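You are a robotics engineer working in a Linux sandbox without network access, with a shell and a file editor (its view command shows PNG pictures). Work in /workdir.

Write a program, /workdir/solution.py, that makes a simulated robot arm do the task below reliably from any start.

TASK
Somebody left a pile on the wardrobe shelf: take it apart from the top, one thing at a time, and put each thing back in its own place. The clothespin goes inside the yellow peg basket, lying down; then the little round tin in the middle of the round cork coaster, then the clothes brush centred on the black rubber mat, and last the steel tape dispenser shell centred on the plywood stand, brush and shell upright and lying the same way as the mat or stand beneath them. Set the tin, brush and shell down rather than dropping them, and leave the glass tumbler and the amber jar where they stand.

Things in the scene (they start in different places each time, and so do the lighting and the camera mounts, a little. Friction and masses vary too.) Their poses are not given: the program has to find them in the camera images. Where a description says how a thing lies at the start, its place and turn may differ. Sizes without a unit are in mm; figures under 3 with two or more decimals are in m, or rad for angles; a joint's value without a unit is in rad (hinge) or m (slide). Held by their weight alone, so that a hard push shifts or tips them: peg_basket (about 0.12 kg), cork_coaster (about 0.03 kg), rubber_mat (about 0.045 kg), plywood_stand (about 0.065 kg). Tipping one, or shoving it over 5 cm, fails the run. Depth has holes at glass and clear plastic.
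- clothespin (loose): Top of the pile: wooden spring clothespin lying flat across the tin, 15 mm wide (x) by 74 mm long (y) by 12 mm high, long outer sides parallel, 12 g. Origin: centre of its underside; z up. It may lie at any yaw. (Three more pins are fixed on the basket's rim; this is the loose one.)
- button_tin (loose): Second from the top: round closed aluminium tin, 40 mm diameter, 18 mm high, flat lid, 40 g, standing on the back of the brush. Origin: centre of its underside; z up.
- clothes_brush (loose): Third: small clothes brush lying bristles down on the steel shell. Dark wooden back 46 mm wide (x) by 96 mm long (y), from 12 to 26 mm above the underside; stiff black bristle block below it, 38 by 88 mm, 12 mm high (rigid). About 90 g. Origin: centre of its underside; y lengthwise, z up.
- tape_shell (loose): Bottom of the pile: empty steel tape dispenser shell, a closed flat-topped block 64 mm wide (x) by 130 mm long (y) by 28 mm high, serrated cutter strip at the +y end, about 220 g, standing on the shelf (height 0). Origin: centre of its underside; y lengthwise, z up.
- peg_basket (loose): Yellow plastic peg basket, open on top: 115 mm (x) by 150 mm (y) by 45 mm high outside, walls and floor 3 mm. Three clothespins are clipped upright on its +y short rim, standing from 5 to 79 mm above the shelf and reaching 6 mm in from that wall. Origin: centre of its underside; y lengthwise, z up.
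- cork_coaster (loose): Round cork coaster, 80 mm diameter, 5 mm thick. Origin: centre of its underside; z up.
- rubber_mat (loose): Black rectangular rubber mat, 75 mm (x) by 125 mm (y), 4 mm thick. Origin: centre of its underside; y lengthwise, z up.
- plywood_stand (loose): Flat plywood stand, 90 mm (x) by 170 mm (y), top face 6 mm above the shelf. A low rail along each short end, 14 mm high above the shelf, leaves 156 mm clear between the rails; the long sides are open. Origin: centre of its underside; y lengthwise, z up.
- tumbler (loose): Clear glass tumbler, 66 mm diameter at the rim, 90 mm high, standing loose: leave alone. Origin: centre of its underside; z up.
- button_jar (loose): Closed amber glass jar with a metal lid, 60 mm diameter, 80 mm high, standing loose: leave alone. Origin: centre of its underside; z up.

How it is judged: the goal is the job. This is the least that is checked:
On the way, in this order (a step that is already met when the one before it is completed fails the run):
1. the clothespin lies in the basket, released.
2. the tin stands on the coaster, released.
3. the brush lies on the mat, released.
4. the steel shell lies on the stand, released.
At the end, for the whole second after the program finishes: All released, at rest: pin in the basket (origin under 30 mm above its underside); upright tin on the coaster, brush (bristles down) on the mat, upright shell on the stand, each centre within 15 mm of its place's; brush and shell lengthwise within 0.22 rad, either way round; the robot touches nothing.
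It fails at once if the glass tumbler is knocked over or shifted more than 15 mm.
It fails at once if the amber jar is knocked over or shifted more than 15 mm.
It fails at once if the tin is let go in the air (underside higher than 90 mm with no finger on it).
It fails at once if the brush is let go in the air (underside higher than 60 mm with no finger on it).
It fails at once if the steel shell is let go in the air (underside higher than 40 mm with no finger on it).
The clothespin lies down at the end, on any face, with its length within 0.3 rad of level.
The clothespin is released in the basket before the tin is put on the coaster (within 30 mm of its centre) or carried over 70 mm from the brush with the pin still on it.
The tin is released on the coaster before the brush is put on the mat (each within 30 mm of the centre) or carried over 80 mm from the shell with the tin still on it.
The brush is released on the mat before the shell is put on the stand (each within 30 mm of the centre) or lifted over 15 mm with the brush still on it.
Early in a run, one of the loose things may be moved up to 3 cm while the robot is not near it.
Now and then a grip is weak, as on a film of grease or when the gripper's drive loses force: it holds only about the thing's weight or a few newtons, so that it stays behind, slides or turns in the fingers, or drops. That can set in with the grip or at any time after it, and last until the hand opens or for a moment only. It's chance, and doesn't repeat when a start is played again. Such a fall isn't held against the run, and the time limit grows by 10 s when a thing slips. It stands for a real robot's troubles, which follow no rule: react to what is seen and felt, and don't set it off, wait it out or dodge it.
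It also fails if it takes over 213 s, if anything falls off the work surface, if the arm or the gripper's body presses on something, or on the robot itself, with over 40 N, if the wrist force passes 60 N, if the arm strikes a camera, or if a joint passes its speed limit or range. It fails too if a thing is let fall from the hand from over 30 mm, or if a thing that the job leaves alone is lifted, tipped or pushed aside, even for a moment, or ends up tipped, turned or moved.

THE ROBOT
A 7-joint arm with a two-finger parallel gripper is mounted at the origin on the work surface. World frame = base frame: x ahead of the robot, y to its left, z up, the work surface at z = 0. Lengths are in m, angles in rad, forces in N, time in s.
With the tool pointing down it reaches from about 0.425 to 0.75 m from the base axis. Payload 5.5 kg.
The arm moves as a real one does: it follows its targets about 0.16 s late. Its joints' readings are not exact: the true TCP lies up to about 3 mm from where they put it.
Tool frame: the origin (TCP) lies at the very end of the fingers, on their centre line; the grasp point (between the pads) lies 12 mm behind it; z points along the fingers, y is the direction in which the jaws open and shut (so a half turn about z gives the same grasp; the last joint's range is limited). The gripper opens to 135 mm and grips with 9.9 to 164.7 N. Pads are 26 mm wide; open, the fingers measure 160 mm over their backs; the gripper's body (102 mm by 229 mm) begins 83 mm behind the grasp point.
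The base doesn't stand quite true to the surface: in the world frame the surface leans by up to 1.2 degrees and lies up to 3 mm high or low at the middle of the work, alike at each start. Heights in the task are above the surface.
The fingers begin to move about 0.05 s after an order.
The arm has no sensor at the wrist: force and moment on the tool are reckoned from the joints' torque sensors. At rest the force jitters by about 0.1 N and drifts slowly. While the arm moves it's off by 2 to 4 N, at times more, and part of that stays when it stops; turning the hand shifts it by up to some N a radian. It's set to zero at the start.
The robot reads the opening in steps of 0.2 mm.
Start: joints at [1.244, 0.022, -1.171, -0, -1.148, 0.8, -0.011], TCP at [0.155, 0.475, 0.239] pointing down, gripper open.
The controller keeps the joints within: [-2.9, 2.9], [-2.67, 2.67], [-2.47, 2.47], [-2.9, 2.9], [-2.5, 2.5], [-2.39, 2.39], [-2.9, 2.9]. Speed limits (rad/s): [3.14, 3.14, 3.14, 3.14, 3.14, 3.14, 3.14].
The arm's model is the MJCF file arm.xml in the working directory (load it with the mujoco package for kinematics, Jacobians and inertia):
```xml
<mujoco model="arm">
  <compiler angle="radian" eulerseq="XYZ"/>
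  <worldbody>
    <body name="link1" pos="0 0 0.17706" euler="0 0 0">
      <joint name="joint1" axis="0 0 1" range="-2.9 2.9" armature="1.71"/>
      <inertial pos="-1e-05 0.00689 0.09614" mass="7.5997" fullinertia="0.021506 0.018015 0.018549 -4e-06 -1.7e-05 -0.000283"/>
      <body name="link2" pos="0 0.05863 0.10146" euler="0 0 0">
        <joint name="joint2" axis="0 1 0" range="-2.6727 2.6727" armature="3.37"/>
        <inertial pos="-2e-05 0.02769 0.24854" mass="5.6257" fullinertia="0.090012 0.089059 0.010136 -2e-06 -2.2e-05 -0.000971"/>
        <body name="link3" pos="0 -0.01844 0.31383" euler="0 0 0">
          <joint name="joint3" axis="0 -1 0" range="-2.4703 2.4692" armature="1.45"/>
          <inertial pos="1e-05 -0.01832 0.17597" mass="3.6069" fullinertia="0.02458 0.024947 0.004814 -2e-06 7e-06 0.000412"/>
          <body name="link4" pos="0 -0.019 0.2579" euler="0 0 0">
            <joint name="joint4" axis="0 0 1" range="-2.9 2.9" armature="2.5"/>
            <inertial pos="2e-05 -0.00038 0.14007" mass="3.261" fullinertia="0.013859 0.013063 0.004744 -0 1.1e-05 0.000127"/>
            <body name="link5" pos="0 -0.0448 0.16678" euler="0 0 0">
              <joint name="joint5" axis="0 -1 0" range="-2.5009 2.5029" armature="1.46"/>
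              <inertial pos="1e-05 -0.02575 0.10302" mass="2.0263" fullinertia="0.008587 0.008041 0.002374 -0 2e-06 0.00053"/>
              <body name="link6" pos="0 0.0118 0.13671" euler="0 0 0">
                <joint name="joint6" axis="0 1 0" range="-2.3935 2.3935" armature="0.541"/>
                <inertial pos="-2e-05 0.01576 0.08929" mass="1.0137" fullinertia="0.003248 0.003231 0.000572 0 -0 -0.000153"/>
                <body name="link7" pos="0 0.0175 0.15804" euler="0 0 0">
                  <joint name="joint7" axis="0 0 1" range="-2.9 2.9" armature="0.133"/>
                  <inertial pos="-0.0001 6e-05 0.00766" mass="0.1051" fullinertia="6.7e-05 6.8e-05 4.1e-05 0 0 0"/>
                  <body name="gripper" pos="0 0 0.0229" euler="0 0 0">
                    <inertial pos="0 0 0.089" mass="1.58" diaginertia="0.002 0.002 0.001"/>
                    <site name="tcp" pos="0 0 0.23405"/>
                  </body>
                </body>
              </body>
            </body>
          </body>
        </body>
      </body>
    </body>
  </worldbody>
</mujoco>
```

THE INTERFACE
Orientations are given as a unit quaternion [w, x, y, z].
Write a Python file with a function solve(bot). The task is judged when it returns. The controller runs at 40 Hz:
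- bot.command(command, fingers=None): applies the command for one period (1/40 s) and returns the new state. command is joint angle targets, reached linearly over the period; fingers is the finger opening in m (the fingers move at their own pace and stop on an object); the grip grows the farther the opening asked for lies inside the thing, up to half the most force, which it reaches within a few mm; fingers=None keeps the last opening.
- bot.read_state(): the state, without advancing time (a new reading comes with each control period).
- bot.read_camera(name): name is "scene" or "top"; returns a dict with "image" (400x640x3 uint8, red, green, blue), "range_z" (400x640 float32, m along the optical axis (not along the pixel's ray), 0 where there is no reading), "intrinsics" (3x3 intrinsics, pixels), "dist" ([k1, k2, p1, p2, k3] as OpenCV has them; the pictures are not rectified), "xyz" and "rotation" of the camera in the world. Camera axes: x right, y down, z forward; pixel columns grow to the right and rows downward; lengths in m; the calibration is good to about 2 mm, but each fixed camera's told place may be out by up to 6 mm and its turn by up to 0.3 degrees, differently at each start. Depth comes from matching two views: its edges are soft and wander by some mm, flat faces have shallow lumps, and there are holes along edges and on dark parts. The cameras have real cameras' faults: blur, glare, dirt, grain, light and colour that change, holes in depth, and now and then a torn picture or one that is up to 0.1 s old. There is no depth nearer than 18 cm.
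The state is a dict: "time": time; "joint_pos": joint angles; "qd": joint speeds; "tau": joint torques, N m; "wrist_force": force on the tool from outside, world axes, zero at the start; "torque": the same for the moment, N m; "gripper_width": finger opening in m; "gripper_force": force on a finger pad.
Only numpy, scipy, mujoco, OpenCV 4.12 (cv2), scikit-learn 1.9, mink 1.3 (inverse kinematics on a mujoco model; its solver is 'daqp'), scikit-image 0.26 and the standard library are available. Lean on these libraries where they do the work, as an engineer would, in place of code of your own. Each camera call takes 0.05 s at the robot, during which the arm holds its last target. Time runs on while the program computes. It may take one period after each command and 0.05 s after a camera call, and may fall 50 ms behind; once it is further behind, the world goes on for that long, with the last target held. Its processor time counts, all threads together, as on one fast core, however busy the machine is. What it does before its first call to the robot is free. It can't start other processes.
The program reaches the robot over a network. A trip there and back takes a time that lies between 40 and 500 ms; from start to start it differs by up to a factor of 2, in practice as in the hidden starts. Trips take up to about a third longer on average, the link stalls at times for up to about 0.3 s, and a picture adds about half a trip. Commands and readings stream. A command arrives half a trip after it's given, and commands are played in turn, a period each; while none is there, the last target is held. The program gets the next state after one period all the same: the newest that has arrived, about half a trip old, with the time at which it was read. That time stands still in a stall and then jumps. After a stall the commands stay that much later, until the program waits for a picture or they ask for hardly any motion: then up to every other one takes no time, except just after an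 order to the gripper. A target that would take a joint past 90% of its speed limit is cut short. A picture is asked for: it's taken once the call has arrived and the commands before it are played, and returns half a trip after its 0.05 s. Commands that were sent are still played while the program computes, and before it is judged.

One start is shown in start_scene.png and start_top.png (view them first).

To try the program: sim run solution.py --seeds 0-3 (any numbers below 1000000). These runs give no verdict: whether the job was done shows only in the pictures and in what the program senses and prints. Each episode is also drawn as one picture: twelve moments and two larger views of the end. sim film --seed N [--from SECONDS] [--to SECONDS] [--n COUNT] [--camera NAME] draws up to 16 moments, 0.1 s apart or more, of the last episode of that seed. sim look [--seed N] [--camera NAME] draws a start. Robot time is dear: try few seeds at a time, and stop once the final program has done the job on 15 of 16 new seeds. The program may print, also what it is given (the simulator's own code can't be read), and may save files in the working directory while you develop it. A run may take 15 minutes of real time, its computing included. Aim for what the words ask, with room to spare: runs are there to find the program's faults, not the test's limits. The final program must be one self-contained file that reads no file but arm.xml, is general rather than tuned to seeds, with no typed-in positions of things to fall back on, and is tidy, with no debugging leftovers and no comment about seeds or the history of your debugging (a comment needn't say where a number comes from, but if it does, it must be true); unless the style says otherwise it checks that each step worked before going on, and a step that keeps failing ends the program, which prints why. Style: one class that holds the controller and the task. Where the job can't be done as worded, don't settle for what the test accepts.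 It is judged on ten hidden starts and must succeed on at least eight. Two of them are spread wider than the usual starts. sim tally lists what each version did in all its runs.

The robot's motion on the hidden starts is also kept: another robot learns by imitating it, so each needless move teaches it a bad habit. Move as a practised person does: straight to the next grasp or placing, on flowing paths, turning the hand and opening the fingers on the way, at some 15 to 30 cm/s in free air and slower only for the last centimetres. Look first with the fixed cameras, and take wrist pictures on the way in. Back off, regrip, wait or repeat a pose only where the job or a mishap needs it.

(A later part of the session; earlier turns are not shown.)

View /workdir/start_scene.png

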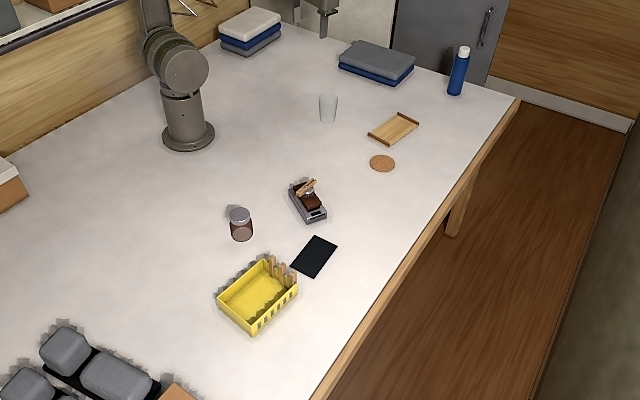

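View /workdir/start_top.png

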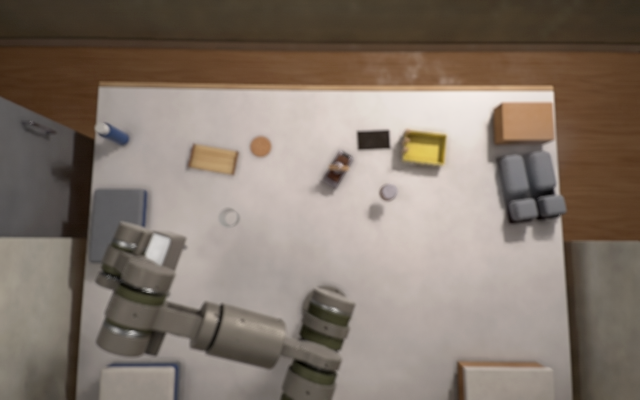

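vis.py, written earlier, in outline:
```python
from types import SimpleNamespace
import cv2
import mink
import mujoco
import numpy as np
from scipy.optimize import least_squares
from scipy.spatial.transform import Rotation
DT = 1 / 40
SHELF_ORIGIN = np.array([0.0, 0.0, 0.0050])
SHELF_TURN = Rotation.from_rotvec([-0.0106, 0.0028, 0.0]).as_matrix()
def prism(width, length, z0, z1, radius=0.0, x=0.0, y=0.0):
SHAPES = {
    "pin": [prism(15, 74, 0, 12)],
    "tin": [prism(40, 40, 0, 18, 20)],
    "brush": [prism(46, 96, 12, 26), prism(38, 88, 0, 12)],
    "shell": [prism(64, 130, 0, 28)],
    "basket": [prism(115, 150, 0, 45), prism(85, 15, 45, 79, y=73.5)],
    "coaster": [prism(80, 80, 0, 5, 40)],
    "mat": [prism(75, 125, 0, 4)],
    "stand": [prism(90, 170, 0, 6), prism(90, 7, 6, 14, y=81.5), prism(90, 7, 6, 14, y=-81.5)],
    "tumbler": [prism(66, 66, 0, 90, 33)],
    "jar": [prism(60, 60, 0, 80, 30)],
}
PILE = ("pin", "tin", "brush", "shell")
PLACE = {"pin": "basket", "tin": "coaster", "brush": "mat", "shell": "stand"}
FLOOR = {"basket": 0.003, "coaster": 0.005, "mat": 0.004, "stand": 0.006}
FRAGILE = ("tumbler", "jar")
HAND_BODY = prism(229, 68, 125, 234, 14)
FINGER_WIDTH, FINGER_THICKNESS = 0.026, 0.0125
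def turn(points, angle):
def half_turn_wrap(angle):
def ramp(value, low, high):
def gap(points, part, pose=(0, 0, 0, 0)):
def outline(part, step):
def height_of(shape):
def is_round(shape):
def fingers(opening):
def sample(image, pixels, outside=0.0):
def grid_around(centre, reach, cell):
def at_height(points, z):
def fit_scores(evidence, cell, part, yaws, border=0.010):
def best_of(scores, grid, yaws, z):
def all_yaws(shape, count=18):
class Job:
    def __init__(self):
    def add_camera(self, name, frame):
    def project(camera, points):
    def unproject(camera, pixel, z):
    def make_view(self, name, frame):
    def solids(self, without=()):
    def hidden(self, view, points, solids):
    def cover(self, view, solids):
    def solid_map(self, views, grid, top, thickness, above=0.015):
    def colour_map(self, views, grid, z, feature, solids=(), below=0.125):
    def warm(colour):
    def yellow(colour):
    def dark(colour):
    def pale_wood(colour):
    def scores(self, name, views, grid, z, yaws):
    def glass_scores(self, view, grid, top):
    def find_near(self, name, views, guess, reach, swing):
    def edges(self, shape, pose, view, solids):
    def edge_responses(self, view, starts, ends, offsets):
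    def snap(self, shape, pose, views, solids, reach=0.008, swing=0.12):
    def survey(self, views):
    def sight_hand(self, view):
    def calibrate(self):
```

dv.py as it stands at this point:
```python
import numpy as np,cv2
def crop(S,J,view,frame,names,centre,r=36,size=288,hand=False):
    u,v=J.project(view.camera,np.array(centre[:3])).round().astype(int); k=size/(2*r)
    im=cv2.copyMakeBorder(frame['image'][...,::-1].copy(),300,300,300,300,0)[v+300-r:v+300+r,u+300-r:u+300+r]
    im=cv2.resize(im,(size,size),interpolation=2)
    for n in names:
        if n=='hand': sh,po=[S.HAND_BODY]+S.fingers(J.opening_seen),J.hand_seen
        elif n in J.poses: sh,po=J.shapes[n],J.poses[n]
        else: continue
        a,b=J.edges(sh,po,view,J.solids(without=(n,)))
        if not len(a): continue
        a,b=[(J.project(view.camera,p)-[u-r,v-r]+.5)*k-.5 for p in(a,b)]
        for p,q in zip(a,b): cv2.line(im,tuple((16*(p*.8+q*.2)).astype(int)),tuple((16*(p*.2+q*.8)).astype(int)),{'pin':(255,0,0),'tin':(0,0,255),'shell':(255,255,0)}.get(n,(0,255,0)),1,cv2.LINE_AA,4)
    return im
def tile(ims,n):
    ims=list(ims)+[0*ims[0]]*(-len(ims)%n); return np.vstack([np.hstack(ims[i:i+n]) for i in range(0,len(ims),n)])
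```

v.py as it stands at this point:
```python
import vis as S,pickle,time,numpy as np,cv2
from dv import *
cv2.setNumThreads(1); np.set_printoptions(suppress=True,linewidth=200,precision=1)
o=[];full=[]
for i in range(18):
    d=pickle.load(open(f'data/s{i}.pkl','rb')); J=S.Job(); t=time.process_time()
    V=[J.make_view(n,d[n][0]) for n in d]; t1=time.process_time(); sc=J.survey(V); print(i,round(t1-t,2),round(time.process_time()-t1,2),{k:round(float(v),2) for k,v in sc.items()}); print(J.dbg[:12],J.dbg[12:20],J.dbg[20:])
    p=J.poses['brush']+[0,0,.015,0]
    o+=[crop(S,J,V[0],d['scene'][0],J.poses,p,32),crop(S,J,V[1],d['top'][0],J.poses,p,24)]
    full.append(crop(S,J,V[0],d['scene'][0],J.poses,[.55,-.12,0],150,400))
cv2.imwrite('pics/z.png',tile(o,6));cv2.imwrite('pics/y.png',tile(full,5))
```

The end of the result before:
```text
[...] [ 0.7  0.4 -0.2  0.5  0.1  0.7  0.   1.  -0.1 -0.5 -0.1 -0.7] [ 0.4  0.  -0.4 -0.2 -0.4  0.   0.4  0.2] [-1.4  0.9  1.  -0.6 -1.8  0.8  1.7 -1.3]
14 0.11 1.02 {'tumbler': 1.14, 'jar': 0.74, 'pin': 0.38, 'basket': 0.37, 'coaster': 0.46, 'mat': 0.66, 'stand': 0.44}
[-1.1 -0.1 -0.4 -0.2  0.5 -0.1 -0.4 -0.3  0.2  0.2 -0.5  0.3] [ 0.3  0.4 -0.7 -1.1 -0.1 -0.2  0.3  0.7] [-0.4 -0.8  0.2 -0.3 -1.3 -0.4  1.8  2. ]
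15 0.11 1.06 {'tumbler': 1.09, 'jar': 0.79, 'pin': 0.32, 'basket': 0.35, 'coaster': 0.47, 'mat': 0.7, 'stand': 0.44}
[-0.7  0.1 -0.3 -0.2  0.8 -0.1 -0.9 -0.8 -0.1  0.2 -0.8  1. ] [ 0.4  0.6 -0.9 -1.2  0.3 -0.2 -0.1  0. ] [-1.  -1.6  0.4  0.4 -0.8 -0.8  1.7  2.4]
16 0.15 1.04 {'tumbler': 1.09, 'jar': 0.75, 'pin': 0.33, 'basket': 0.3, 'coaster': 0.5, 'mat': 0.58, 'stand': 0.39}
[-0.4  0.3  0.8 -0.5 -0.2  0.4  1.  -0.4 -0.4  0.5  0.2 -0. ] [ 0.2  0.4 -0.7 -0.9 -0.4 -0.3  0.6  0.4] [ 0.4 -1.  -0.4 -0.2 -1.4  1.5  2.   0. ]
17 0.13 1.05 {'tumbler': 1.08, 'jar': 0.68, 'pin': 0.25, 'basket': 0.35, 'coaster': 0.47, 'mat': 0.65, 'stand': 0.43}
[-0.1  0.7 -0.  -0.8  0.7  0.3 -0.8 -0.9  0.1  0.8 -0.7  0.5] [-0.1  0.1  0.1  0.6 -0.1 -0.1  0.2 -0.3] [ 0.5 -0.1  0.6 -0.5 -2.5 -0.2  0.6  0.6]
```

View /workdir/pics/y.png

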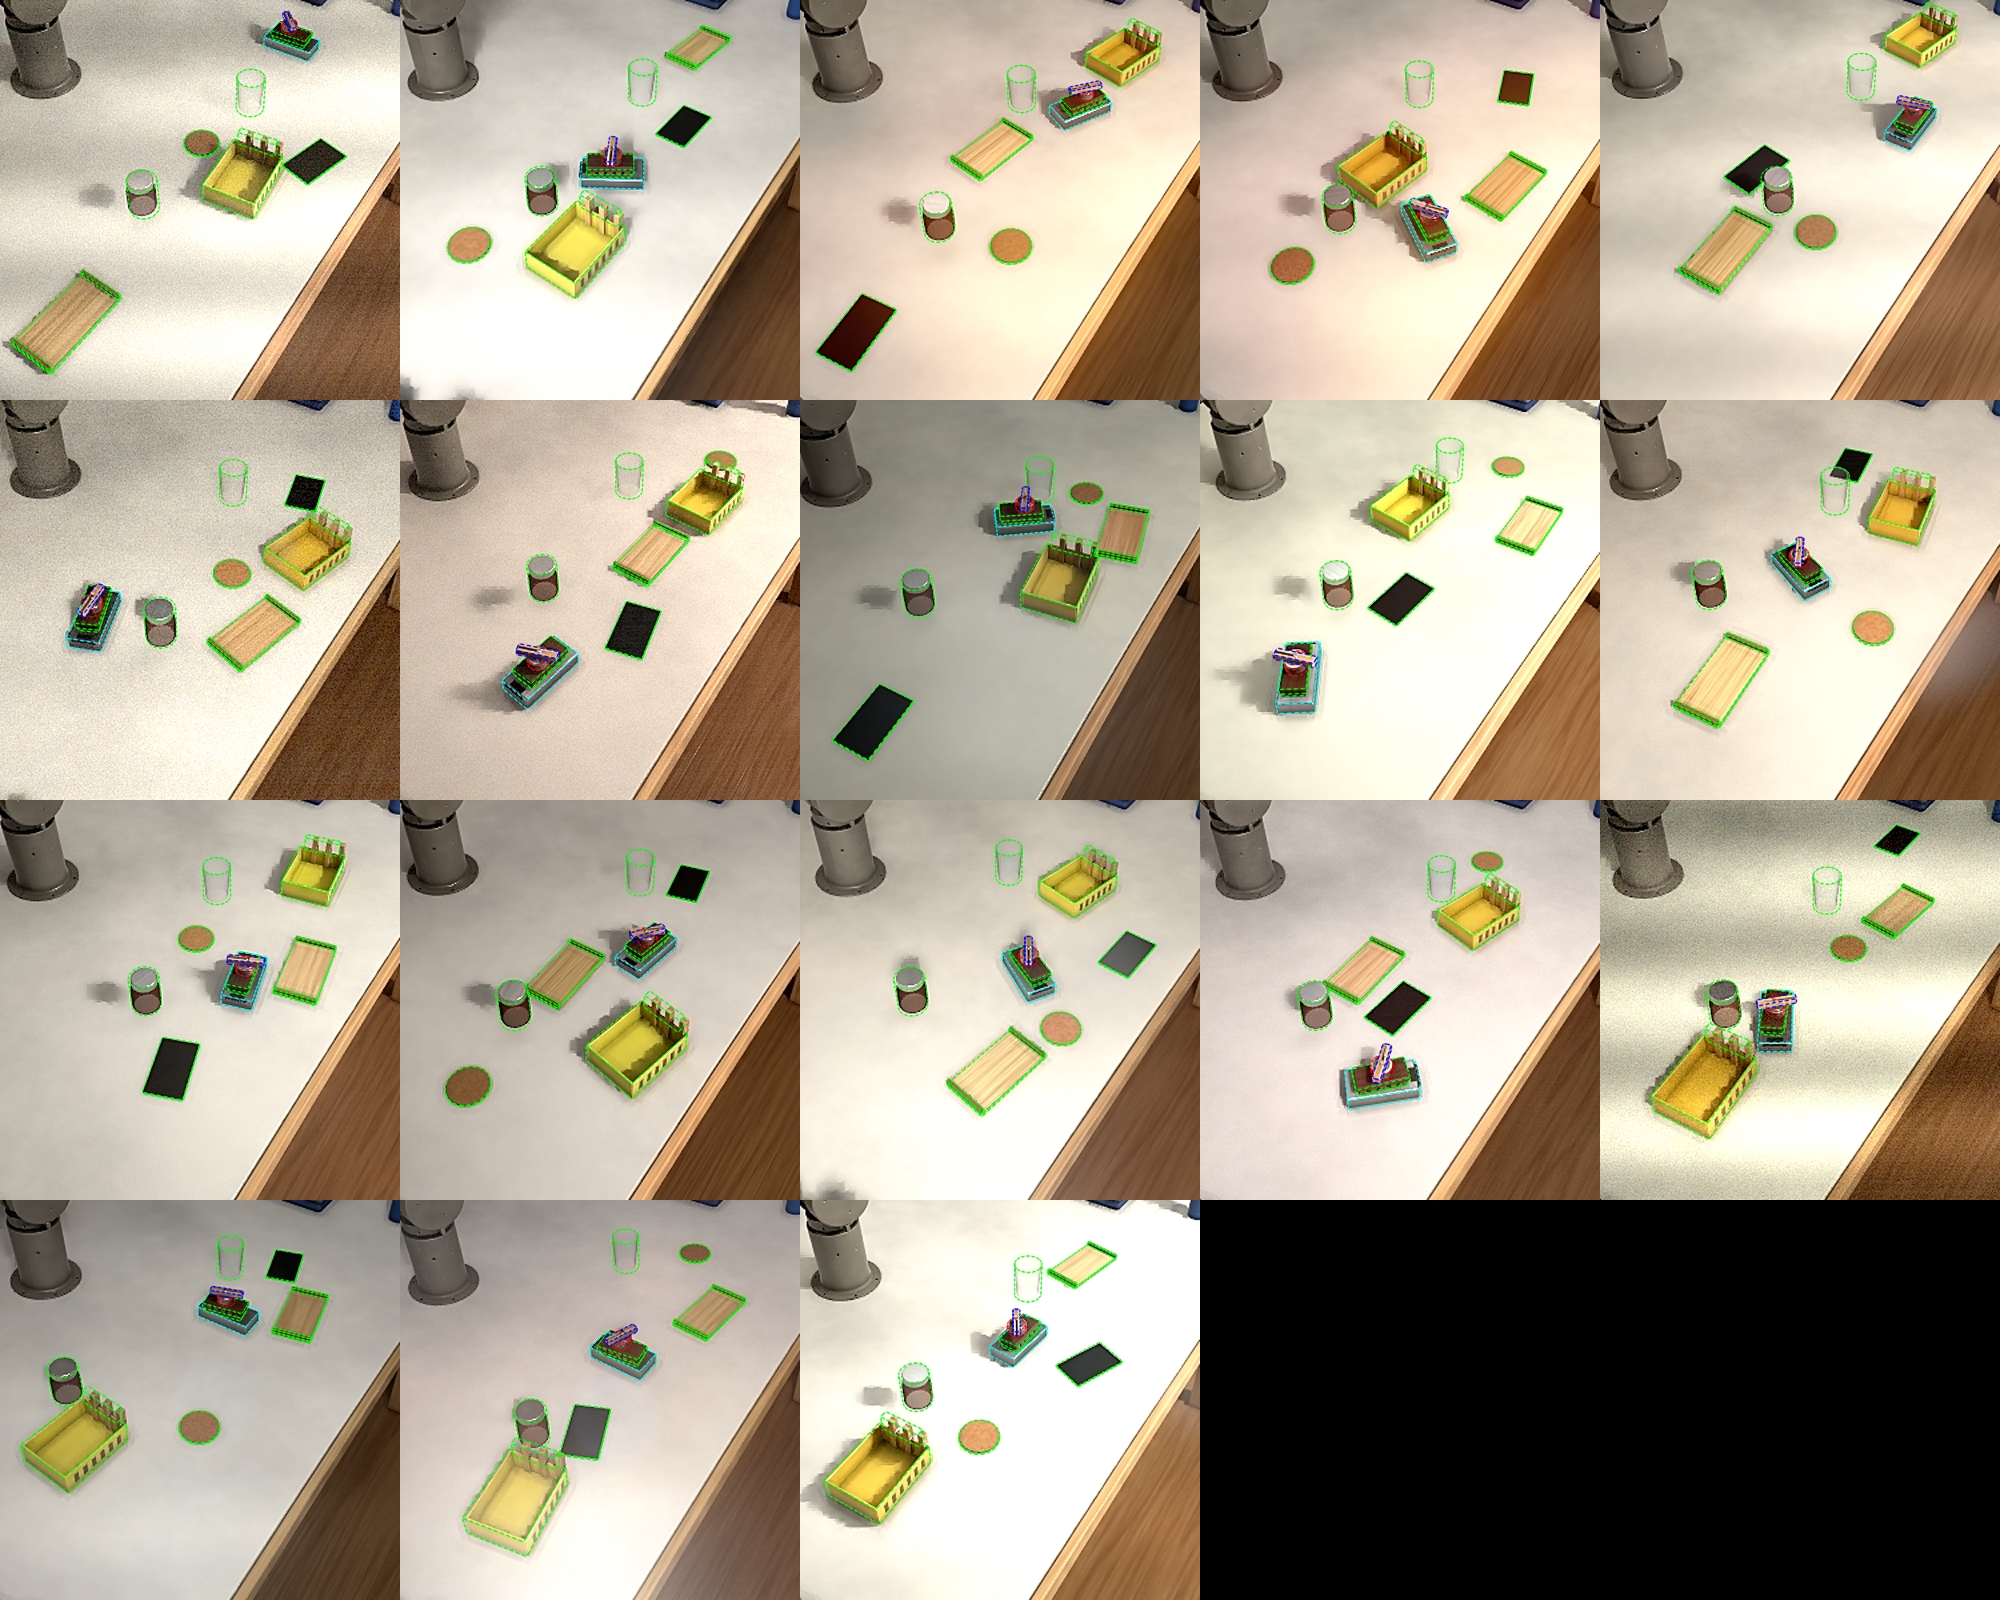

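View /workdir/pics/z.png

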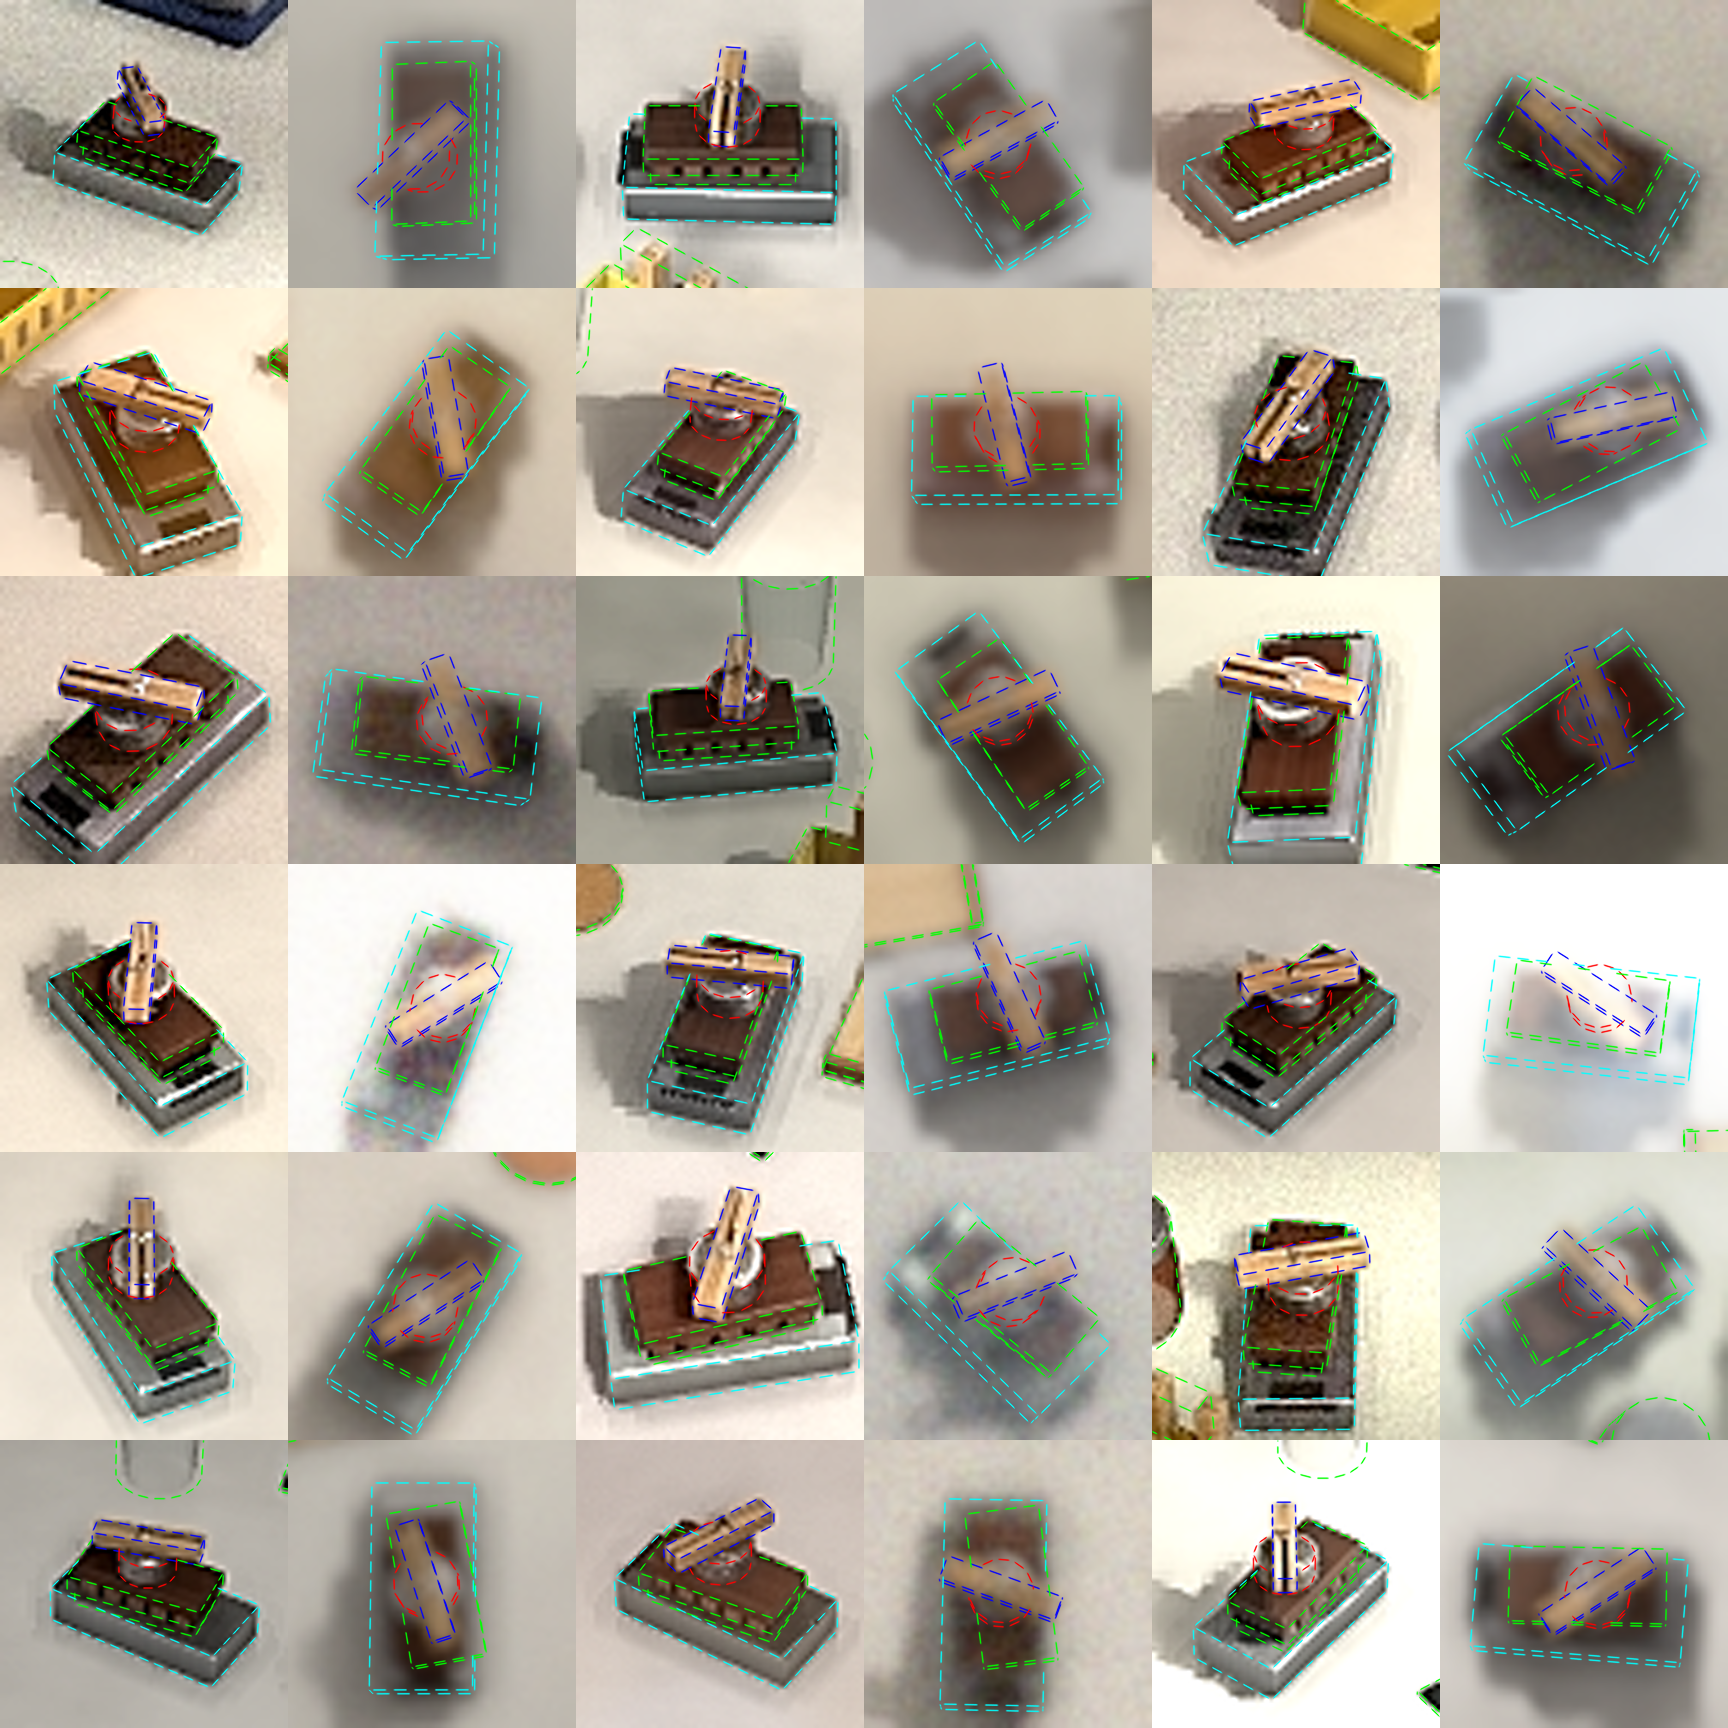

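```bash
cd /workdir; cat > v.py <<'E'
import vis as S,pickle,time,numpy as np,cv2
from dv import *
cv2.setNumThreads(1); np.set_printoptions(suppress=True,linewidth=200,precision=2)
R=[]
for fn in['p_10577','p_10603']:
    log,pics=pickle.load(open(f'data/{fn}.pkl','rb')); J=S.Job()
    V=[J.make_view(n,f) for n,f in zip(('scene','top'),pics[0][:2])]; J.survey(V)
    for k,(a,b,T,s) in enumerate(pics):
        if k in(0,3): continue
        R.append((J,J.make_view('scene',a),a,np.r_[(T[:3,3]-S.SHELF_ORIGIN)@S.SHELF_TURN,np.arctan2(T[1,1],T[0,1])],s['gripper_width'],T))
def run(p,show=False):
    S.HAND_BODY=S.prism(*p[:5]); S.FINGER_WIDTH=p[5]/1e3; S.FINGER_THICKNESS=p[6]/1e3; t=0;o=[]
    for J,v,a,h,w,T in R:
        tilt=(-T[:3,2]@S.SHELF_TURN)[:2]
        J.hand_seen=h+np.r_[tilt*.13,0,0];J.opening_seen=w; sc,sh=J.sight_hand(v); t+=sc
        if show:
            print(h,round(sc,3),sh); v.camera.matrix[:2,2]+=sh; o.append(crop(S,J,v,a,['hand'],h+[0,0,.13,0],65,480)); v.camera.matrix[:2,2]-=sh
    if show: cv2.imwrite('pics/z.png',tile(o,4))
    return t/len(R)
p=np.array([229,68,125,234,14,26,12.5]); b=run(p)
for st in(4,2,1):
  for rep in range(2):
    for i in range(7):
        for sg in(1,-1):
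            q=p.copy(); q[i]+=sg*st*(.5 if i>4 else 1); c=run(q)
            if c>b: p,b=q,c; break
  print(p,b)
run(p,True)
for J in(R[0][0],R[-1][0]):
    J.sightings=J.sightings[-6:]; print(J.correction); J.calibrate(); print(J.dbg[:12],J.dbg[12:20],J.dbg[20:28],J.dbg[28:])
E
OPENBLAS_NUM_THREADS=1 python v.py
```

View /workdir/pics/z.png

```text
[229.   72.  117.  234.   18.   24.   12.5] 0.41631018180299484
[231.   70.  113.  234.   16.   23.   13.5] 0.42896961416480567
[229.   70.  111.  232.   15.   22.5  13.5] 0.43380362325152283
[0.45 0.4  0.13 2.84] 0.417 [ 1.75 -0.75]
[ 0.55  0.2   0.13 -2.44] 0.48 [ 0.75 -0.25]
[ 0.6  -0.15  0.13 -2.54] 0.497 [-0.75 -1.5 ]
[ 0.5  -0.35  0.12  2.54] 0.445 [ 0.  -1.5]
[ 0.36 -0.2   0.12  1.54] 0.465 [-0.75 -1.25]
[ 0.36 -0.2   0.12  0.54] 0.477 [ 0.  -1.5]
[0.45 0.4  0.13 2.84] 0.402 [-0.75 -0.5 ]
[ 0.55  0.2   0.13 -2.44] 0.421 [-1.25 -1.  ]
[ 0.6  -0.15  0.13 -2.54] 0.411 [-1.75 -1.75]
[ 0.5  -0.35  0.12  2.54] 0.374 [-0.25 -1.  ]
[ 0.36 -0.2   0.12  1.54] 0.399 [-1.5   0.25]
[ 0.36 -0.2   0.12  0.54] 0.416 [-1.   -0.75]
[-1.14 -0.67 -1.32  0.16  0.27 -0.55 -0.35  0.24  1.07 -0.16 -0.27 -0.47]
[-0.97 -1.1  -0.2   0.75  0.2  -1.05 -0.6   0.03  1.18  0.1  -0.72 -0.64] [ 0.27  0.04 -0.32  0.01  0.15 -0.5   0.35  0.62] [-0.39 -0.35  0.16  0.79 -1.4  -0.26  2.51 -0.38] [-2.13  0.03 -0.89 -1.05  1.28  0.85 -0.42  0.22  1.45 -0.05  0.08  0.45]
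[-0.86  0.26  0.17 -0.87  1.12  0.3  -1.64 -0.73 -0.3   0.87 -1.12  1.07]
[-0.95  0.32 -0.28 -0.07  0.84  0.15 -1.7  -1.21 -0.55  1.35 -1.25  1.03] [ 0.2   0.31 -0.5  -1.06 -0.75  0.5   0.26  0.15] [ 2.68  0.73 -0.67 -1.29 -3.22 -2.39  1.33  3.26] [-0.65 -0.24  0.27  0.55  1.19  1.54 -1.46  0.14  0.93 -1.76 -0.03  0.  ]
```

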